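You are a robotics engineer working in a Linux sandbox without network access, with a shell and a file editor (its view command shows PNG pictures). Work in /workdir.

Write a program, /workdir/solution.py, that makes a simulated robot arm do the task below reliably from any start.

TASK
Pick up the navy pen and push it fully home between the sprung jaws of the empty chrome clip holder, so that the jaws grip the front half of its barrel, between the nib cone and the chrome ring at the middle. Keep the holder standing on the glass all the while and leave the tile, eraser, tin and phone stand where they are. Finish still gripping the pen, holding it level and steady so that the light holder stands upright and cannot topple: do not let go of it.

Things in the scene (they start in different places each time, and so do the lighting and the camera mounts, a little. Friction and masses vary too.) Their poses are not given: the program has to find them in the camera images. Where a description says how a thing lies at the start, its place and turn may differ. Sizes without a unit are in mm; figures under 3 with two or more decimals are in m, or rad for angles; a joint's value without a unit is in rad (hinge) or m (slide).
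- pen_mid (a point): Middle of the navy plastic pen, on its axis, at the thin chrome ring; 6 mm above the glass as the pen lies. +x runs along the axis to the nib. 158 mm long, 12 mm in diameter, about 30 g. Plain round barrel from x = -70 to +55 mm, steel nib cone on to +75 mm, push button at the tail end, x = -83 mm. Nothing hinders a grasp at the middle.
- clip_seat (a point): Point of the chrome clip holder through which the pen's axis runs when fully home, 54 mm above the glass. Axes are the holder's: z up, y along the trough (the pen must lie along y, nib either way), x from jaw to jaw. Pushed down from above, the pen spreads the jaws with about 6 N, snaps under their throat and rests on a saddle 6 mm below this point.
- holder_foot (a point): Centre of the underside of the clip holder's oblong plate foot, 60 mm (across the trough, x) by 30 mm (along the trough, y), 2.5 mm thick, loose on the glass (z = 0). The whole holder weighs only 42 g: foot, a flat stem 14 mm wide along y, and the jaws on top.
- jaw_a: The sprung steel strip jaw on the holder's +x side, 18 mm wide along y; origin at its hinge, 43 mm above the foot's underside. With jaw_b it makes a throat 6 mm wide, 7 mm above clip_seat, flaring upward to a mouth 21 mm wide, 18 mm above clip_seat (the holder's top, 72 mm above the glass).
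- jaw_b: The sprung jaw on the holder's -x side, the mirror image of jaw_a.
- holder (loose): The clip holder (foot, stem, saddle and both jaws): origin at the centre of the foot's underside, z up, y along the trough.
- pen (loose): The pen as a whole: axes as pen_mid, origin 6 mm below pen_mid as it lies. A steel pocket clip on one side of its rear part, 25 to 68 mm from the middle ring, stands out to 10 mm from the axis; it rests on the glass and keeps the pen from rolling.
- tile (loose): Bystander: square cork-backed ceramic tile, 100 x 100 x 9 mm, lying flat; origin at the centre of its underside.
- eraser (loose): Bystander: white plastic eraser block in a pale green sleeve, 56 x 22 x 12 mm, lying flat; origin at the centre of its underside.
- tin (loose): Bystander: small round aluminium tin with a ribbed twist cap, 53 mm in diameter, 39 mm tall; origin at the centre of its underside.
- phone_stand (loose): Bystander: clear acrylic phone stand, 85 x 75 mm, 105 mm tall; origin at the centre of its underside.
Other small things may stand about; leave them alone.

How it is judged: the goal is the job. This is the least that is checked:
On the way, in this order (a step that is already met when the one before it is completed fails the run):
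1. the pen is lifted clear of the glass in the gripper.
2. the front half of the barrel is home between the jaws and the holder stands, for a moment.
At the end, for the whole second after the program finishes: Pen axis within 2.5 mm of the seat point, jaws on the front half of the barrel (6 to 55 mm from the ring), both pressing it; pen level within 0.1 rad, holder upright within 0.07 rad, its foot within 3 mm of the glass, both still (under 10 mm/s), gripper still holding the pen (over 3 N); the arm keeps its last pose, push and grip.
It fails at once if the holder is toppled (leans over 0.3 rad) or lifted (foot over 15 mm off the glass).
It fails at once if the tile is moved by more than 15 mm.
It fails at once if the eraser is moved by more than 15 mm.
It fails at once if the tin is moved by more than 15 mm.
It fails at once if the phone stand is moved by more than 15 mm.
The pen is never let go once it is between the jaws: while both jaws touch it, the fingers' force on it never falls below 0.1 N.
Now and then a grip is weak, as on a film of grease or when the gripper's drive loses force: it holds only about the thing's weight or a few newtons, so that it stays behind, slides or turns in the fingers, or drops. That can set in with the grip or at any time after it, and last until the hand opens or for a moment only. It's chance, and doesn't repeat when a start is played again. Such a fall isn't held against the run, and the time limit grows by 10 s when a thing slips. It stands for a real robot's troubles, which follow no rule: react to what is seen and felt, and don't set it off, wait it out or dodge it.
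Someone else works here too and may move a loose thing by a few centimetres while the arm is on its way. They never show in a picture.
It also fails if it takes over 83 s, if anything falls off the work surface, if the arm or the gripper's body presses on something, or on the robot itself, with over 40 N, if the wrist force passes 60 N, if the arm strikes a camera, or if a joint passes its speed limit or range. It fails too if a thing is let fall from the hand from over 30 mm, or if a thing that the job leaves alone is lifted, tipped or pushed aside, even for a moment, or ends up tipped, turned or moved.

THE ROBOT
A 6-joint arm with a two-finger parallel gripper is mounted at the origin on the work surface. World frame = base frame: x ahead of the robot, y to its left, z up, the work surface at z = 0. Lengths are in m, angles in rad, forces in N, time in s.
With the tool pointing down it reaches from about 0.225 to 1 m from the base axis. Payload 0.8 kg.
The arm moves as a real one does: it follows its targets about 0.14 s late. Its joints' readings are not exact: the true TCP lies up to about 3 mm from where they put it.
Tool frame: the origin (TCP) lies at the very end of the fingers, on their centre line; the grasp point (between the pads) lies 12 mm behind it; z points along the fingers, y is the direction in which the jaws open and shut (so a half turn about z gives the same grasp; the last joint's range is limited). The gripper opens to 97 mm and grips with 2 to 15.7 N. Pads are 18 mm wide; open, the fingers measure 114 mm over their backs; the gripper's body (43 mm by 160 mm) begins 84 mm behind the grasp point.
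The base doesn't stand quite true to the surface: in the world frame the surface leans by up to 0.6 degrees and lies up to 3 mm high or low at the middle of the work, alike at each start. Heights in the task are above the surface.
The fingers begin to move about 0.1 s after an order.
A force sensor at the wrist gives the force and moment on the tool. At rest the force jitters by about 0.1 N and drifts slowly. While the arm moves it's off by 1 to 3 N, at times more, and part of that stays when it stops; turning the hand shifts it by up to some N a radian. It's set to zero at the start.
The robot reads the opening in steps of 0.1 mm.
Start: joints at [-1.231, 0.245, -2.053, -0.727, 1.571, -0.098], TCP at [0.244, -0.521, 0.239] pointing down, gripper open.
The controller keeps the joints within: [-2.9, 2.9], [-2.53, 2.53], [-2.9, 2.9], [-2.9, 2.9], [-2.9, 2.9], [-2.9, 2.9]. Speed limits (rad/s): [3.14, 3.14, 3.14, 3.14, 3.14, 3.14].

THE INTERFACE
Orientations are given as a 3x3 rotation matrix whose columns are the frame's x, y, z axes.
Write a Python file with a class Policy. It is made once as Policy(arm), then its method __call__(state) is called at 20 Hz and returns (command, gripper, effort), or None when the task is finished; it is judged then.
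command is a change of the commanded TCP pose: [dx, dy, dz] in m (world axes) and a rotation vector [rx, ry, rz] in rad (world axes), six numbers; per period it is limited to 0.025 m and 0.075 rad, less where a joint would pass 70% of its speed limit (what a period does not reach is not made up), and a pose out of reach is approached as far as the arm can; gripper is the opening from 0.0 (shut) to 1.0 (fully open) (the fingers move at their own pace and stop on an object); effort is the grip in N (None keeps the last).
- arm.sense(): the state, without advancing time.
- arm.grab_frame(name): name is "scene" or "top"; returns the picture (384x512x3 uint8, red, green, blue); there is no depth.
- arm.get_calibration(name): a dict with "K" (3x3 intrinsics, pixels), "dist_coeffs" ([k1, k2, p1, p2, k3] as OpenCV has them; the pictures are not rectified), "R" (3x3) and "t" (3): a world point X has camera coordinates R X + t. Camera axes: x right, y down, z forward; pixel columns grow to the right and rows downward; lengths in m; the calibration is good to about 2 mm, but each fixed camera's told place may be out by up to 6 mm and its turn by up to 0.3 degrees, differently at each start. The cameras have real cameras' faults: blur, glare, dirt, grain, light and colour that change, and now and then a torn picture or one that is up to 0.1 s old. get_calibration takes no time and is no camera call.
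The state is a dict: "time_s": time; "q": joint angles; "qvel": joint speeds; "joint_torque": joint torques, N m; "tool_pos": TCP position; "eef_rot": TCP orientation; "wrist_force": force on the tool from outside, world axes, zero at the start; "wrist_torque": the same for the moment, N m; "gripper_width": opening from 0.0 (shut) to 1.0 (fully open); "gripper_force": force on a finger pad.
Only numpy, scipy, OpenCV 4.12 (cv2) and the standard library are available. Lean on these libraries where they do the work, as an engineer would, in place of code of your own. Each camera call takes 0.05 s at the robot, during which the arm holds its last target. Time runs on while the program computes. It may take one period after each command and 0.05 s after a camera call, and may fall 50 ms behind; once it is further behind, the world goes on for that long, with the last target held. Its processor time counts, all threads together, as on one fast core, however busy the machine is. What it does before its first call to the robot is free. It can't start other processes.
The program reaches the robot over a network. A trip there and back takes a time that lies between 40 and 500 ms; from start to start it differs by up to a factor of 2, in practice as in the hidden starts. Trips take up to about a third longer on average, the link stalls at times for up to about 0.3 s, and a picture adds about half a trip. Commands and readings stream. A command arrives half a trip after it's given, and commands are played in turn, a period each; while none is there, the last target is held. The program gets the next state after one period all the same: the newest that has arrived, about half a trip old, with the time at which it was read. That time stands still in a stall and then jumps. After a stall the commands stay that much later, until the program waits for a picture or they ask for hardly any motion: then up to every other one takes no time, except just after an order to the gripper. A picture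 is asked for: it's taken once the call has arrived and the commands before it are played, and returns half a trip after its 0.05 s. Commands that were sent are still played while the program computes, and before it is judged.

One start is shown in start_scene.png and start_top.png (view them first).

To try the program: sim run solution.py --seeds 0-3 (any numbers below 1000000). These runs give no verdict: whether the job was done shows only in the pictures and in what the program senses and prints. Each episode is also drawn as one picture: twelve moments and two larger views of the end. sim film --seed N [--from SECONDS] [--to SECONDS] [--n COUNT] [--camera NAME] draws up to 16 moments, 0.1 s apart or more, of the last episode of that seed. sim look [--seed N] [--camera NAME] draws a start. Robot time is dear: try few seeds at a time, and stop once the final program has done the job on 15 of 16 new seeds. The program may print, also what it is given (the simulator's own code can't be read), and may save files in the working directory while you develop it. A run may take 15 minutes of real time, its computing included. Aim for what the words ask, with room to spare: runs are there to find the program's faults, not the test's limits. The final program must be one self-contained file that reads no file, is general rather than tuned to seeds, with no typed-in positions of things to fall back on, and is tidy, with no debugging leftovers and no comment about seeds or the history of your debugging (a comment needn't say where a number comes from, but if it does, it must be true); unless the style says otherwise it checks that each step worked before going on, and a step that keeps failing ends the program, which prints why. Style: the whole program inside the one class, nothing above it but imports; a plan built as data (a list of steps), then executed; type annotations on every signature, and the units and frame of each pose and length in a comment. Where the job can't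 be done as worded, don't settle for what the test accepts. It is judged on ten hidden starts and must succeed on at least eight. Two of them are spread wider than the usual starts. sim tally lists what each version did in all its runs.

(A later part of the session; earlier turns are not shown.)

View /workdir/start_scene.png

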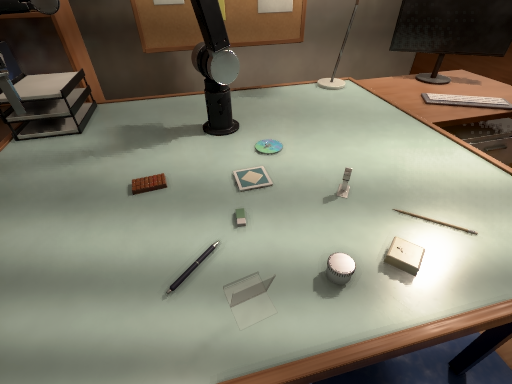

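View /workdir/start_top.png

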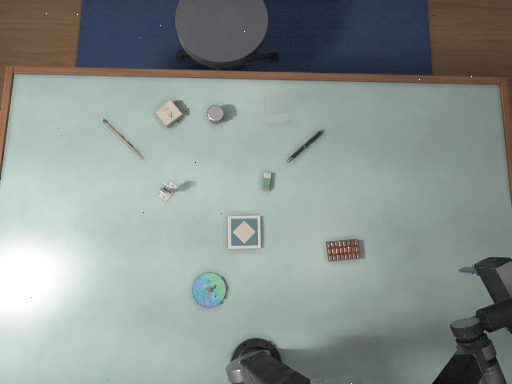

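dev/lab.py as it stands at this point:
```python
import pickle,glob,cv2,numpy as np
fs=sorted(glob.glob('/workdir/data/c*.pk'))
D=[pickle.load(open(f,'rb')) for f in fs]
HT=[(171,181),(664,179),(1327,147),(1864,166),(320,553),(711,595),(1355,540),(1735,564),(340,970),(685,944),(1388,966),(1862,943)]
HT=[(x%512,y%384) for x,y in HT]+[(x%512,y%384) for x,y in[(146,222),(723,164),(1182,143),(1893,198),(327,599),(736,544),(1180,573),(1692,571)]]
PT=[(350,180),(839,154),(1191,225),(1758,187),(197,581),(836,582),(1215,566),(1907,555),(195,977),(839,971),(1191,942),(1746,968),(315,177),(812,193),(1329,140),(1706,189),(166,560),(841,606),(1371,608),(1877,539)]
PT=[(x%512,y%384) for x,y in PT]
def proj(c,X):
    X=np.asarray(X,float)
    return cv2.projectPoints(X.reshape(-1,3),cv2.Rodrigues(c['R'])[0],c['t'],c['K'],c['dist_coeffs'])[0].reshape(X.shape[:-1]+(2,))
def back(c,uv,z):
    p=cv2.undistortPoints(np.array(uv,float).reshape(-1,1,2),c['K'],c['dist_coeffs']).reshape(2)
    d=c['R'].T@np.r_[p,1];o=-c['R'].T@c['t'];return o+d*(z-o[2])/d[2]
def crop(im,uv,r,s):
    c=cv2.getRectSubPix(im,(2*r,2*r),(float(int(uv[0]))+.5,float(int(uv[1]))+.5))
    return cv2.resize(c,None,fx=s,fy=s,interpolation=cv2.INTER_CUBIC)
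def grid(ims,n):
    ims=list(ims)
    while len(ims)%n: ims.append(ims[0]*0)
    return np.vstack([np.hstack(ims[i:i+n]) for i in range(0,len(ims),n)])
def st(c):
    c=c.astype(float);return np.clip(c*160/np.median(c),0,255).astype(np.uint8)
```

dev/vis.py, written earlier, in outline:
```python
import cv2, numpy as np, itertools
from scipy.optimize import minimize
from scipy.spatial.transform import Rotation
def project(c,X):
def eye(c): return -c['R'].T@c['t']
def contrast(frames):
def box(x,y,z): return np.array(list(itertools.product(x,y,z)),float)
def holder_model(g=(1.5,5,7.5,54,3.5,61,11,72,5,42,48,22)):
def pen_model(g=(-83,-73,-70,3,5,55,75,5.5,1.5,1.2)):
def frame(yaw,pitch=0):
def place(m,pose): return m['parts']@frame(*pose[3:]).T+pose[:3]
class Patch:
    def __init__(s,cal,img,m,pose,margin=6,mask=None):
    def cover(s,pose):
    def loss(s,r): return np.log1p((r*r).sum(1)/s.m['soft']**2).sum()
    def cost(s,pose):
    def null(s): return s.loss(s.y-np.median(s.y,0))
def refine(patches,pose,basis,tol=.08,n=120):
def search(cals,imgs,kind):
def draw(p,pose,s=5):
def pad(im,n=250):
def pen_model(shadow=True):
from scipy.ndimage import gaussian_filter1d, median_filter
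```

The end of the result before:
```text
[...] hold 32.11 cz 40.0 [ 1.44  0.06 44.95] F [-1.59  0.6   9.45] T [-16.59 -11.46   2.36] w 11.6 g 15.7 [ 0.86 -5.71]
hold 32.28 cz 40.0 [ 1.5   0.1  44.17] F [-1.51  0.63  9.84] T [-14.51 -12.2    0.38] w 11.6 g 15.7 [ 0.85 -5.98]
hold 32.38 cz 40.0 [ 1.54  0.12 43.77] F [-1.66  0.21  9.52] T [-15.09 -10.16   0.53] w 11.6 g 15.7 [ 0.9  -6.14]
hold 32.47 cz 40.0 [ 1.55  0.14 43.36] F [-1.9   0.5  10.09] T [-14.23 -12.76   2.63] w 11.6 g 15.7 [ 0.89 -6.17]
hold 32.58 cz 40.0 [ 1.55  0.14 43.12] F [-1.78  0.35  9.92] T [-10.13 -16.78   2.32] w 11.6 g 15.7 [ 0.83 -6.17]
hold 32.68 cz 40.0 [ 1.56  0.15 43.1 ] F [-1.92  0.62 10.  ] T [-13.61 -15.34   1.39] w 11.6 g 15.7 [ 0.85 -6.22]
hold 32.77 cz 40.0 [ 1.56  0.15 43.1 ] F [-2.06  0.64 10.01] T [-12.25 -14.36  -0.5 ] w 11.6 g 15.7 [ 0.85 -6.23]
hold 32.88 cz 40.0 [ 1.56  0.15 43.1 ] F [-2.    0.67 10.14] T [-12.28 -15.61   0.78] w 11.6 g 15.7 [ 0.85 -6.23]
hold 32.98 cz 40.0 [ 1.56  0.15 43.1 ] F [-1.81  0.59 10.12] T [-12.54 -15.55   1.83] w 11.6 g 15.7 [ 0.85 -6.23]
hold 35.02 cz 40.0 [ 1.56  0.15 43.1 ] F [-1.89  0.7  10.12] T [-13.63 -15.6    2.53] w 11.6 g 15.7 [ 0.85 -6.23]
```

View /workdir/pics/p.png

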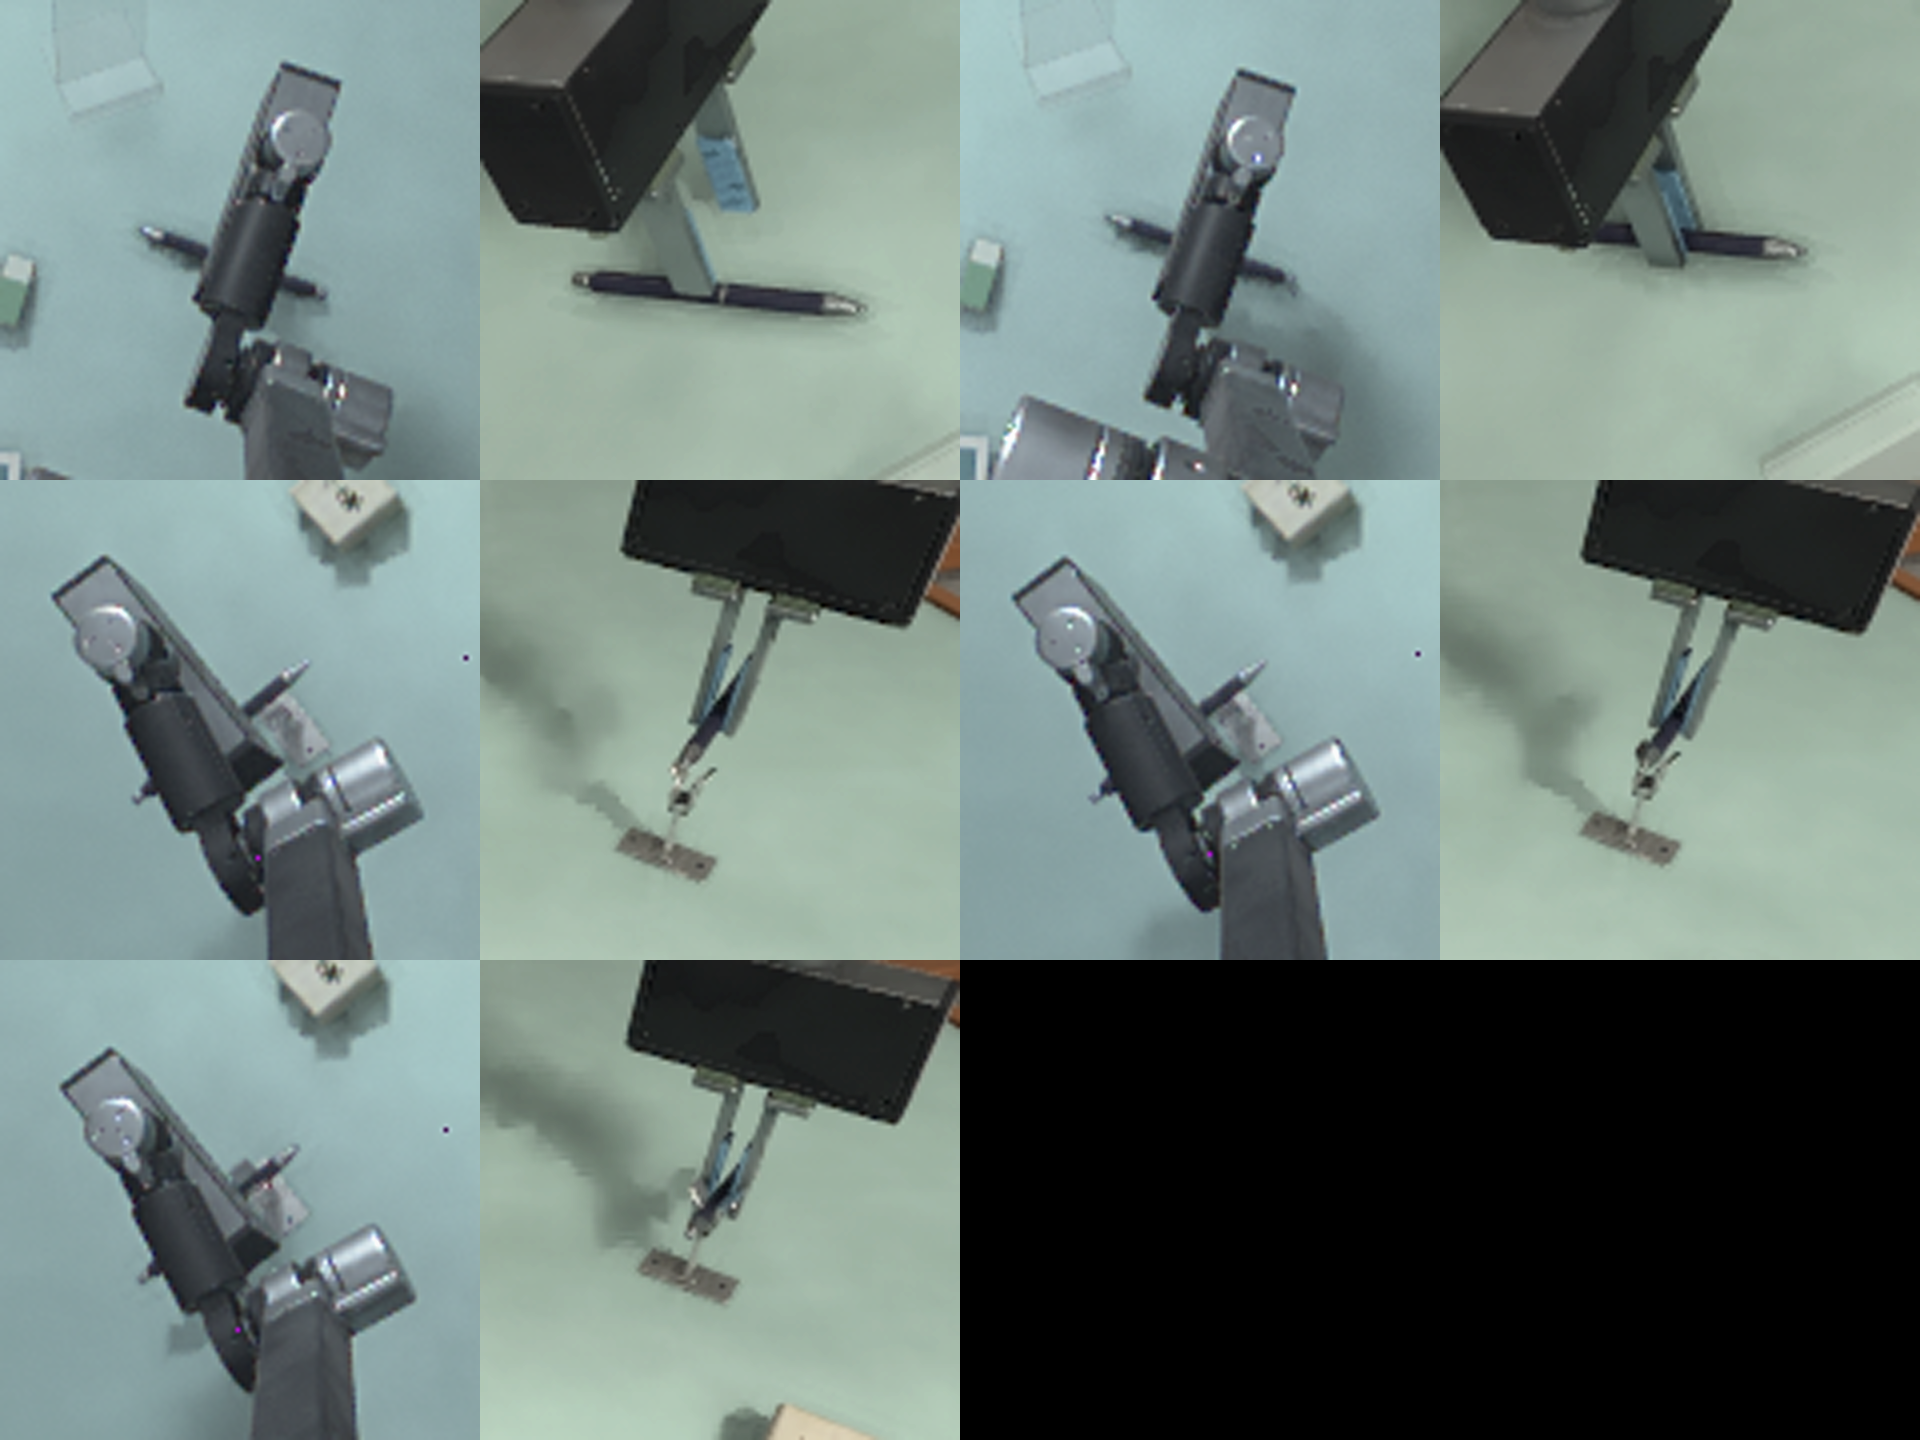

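```bash
cd /workdir; cat > dev/g1.py <<'E'
from lab import *
from vis import *
def hand(w):
    P=[box((-21.5,21.5),(-80,80),(96,160))]
    for s in(1,-1):
        P.append(np.array([(x*hw,s*(w/2+y),z) for z,hw,t in((0,9,5),(84,12,8.5)) for x in(-1,1) for y in(0,t)]))
    return np.array(P)/1e3
a=[]
for f in sorted(glob.glob('logs/e1553*')):
  L=pickle.load(open(f,'rb'))
  for tag,s,F in L['pics'][1:4]:
    c=L['cal']['scene'];R=s['eef_rot']@np.diag([1,-1,-1]);uv=proj(c,s['tool_pos']+[0,0,.06]).astype(int)
    im=st(crop(np.mean(F['scene'],0).astype(np.uint8)[...,::-1].copy(),uv,55,6))
    for q in project(c,hand(s['gripper_width']*97)@R.T+s['tool_pos']):
        cv2.polylines(im,[cv2.convexHull((((q-uv+54.5)*6-.5)*16).astype(np.int32))],True,(0,0,255),1,16,4)
    a.append(im)
cv2.imwrite('pics/p.png',grid(a,3))
E
python3 dev/g1.py
```

View /workdir/pics/p.png

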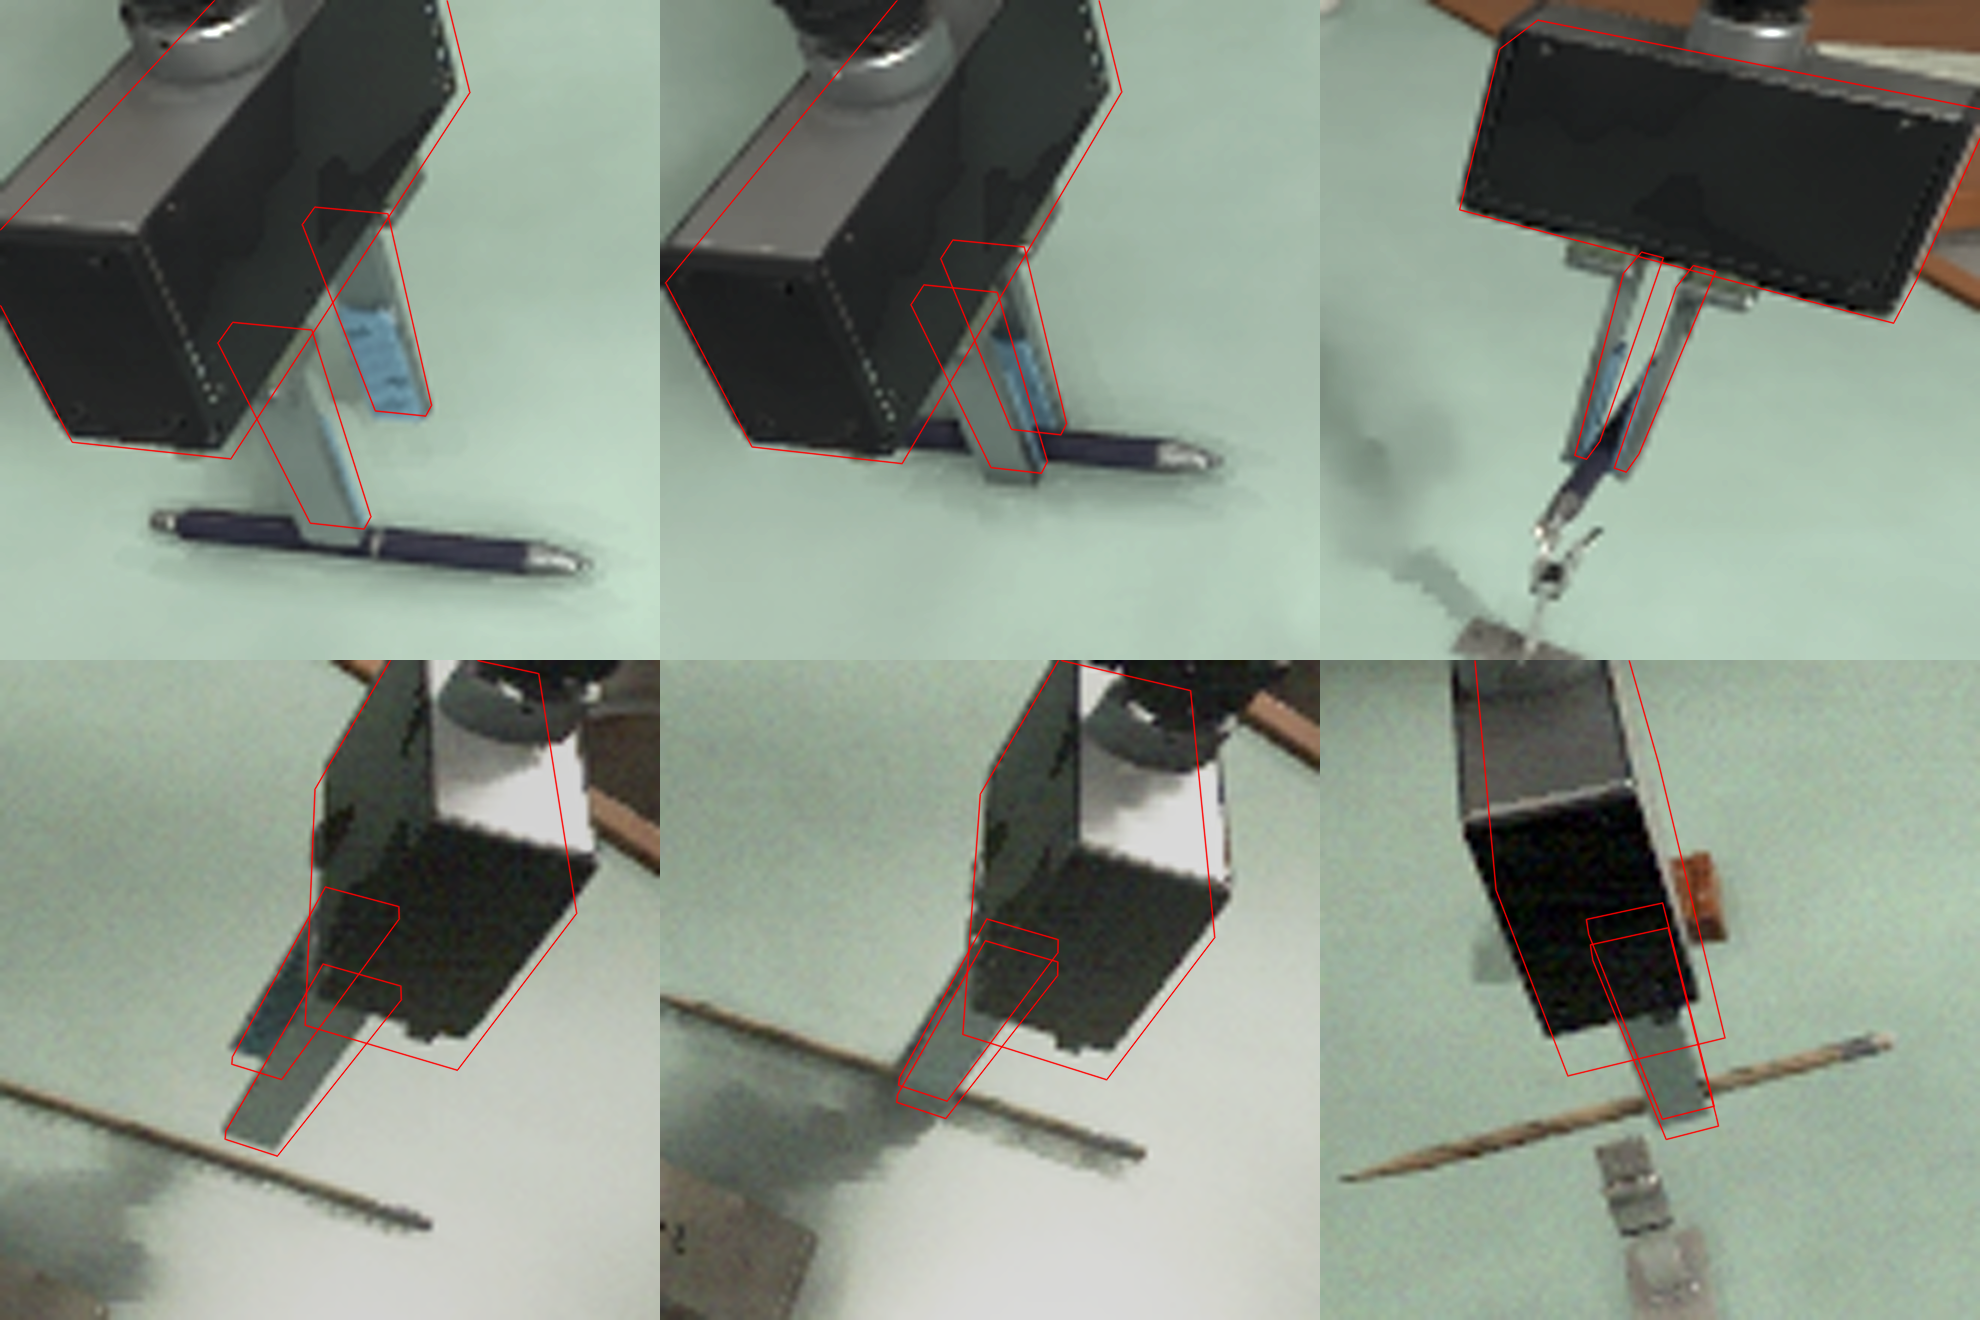

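```bash
cd /workdir; cat > dev/t4.py <<'E'
from lab import *
from vis import *
np.set_printoptions(precision=2,suppress=True,linewidth=200)
for i,d in enumerate(D):
  for n in('top','scene'):
    G=[cv2.cvtColor(f,cv2.COLOR_RGB2GRAY).astype(np.float32) for f in d[n]];G=[cv2.GaussianBlur(g,(0,0),1)/cv2.GaussianBlur(g+5,(0,0),4) for g in G];m=np.median(G,0)
    e=np.array([(abs(g-m)>.1).sum() for g in G])
    if e.max()>60: print(i,n,e,[np.percentile(np.nonzero(abs(g-m)>.1)[0],[2,98]) for g,k in zip(G,e) if k>60])
R=pickle.load(open('dev/fit.pk','rb'))
I=[{n:contrast(d[n]) for n in('top','scene')} for d in D]
g=np.array((1.5,5,7.5,54,3.5,61,11,72,5,42,48,22.))
poses=[r[0] for r in R]
for it in range(3):
    HM=holder_model(g);PA=[]
    for d,im,p in zip(D,I,poses):
        for n in p:
            pa=Patch(d['cal'][n],im[n],HM,p[n],4);p[n]=refine([pa],p[n],FLAT*.5,.03)[0];PA.append((pa,p[n]))
    dy=np.array([(p['top']-p['scene'])[3]*57.3 for p in poses]);print(dy,dy.mean(),dy.std())
    def f(g):
        m=holder_model(g);t=0
        for pa,p in PA: pa.m=m;t+=pa.cost(p)
        return t
    for k in range(len(g)):
        ds=np.array([-2,-1,-.5,0,.5,1,2]);g[k]+=ds[np.argmin([f(g+np.eye(len(g))[k]*x) for x in ds])]
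    print(g,f(g))
E
OPENBLAS_NUM_THREADS=1 python3 dev/t4.py
cat > dev/g2.py <<'E'
from lab import *
from vis import *
np.set_printoptions(precision=2,suppress=True,linewidth=200)
def hand(w,g):
    bx,by,b0,b1,w0,w1,t0,t1,cx,cy,c0,pad=g
    P=[]
    for s in(1,-1):
        P.append(np.array([(x*hw,s*(w/2+y),z) for z,hw,t in((0,w0,t0),(c0,w1,t1)) for x in(-1,1) for y in(pad,t)]))
        P.append(box((-w0,w0),(s*w/2,s*(w/2+pad)),(0,40)))
        P.append(box((-cx,cx),(s*(w/2+pad),s*(w/2+cy)),(c0,b0)))
    P+=[box((-bx,bx),(-by,by),(b0,b1)),box((-bx,bx),(-by,by),(b1,b1))]
    return dict(parts=np.array(P)/1e3,flat=0,w=np.array([1,2,1],np.float32),soft=.2)
g=np.array([20,78,100,170,9,11,7,9,12,30,88,2.]);S_=[]
for f in sorted(glob.glob('logs/e1553*')):
  L=pickle.load(open(f,'rb'));F0=np.mean(L['pics'][0][2]['scene'],0).astype(np.float32)
  bg=cv2.GaussianBlur(cv2.medianBlur(F0.astype(np.uint8),41).astype(np.float32),(0,0),3)+4
  c0=contrast(L['pics'][0][2]['scene']);ok=cv2.erode(((abs(c0[...,0])<.2)&(bg[...,1]>bg[...,0]*.97)).astype(np.uint8),np.ones((3,3)))
  for tag,s,F in L['pics'][1:5]:
    r=(np.mean(F['scene'],0).astype(np.float32)+4)/bg;r/=np.median(r,axis=1,keepdims=True);im=np.dstack([r.mean(2)-1,r[...,0]-r[...,1],r[...,2]-r[...,1]]).astype(np.float32)
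    R=s['eef_rot'];S_.append([L['cal']['scene'],im,s['gripper_width']*97,np.r_[s['tool_pos'],np.arctan2(R[1,0],R[0,0]),0],ok,s['tool_pos']])
for it in range(5):
    PA=[]
    for e in S_:
        c,im,w,p,ok,t=e;pa=Patch(c,im,hand(w,g),p,6,ok);e[3]=refine([pa],p,np.eye(5)[:2]*.003,.03)[0];PA.append((pa,e[3],w))
    def f(g):
        t=0
        for pa,p,w in PA: pa.m=hand(w,g);t+=pa.cost(p)
        return t
    for k in range(len(g)):
        ds=np.array([-4,-2,-1,-.5,0,.5,1,2,4]);g[k]+=ds[np.argmin([f(g+np.eye(len(g))[k]*x) for x in ds])]
    print(g,f(g))
print(np.array([e[3][:3]-e[5] for e in S_])*1e3)
cv2.imwrite('pics/p.png',grid([pad(draw(pa,p,4),520) for pa,p,w in PA],4))
E
OPENBLAS_NUM_THREADS=1 python3 dev/g2.py
```

View /workdir/pics/p.png

```text
2 top [531 475 443 513 614] [array([  0., 383.]), array([  6., 383.]), array([ 12., 379.]), array([ 14., 379.]), array([ 22., 380.])]
3 scene [1888 2797 2252 1761 1402] [array([  4., 382.]), array([  3., 381.]), array([  1., 383.]), array([  8., 383.]), array([  4., 383.])]
4 top [ 795  890 1236] [array([  1., 382.]), array([  6., 379.]), array([  9.9, 381. ])]
4 scene [1084 1350 1148] [array([  0.  , 380.34]), array([  1., 381.]), array([  0., 383.])]
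6 scene [24 14 82] [array([377., 383.])]
7 scene [1598 1716 1681] [array([  1., 358.]), array([  0. , 355.7]), array([  0., 355.])]
9 top [606 375 367] [array([ 20. , 380.9]), array([ 10.  , 382.52]), array([  8.  , 376.68])]
13 top [74 68 89] [array([ 43.52, 382.  ]), array([ 42.34, 380.62]), array([ 51.76, 379.  ])]
13 scene [111  71  60] [array([319. , 361.6]), array([  0.4, 354. ])]
14 scene [2331 5181 2422] [array([  0., 368.]), array([  3., 380.]), array([  2., 363.])]
17 top [120 135 114] [array([ 66.  , 370.48]), array([ 25.64, 371.32]), array([ 12., 369.])]
18 scene [167  89  99] [array([332.96, 383.  ]), array([326.52, 382.24]), array([334., 383.])]
19 scene [  2   0 677] [array([  3., 376.])]
[-1.5  -2.02  1.36  1.05 -0.53  1.24  0.14  2.1   2.71  3.66 -0.61  0.52 -2.49 -1.2  -0.17  0.09  0.39 -1.14  1.12  0.03] 0.23756745727014175 1.5187405693387523
[-0.5  3.   7.5 55.   4.  62.  11.  72.   5.5 41.  47.  22.5] 4420.64426681794
[-2.98 -0.52  2.24  0.69  0.15  0.91 -0.43  2.41  3.91  3.29 -1.29 -1.05 -3.36 -0.02 -0.49 -0.73 -0.35  0.04 -0.26 -0.22] 0.09786346582441244 1.7684781410310273
[-0.5  1.   7.5 54.   4.  62.  11.  72.   5.5 41.  46.  22.5] 4377.047010847896
[-1.37 -1.34  1.71  0.34  0.35  0.31 -0.8   3.57  3.58  4.36 -0.77 -1.18 -2.9   0.77 -0.37  0.13  0.26  0.65  0.89  0.65] 0.44261802557542956 1.745964993523014
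[-0.5  0.   7.5 53.   4.  62.  11.5 72.   5.5 41.  46.5 23. ] 4360.6678710125825
[ 21.   78.  100.  172.   10.   10.    8.    9.   16.   28.   86.    2.5] 8805.960412312488
[ 21.   78.  100.  172.    9.5   9.5   8.5   8.5  18.   27.5  86.5   2.5] 10016.5753397713
[ 21.   78.  100.  172.5   9.5   9.5   8.5   8.5  19.   27.5  87.5   2.5] 9876.658762567604
[ 21.   78.  100.  172.5   9.5   9.5   8.5   8.5  19.5  27.   87.5   2.5] 10125.873896057847
[ 21.   78.  100.  172.5   9.5   9.    8.5   9.   19.5  27.   87.5   2.5] 10043.077873950457
[[  2.96  -2.1    0.  ]
 [  2.4   -2.09   0.  ]
 [  4.71  -7.34   0.  ]
 [  4.43  -7.04   0.  ]
 [ -5.98   7.33   0.  ]
 [ -5.04   4.5    0.  ]
 [-11.11  -6.83   0.  ]
 [-11.23  -6.48   0.  ]]
```

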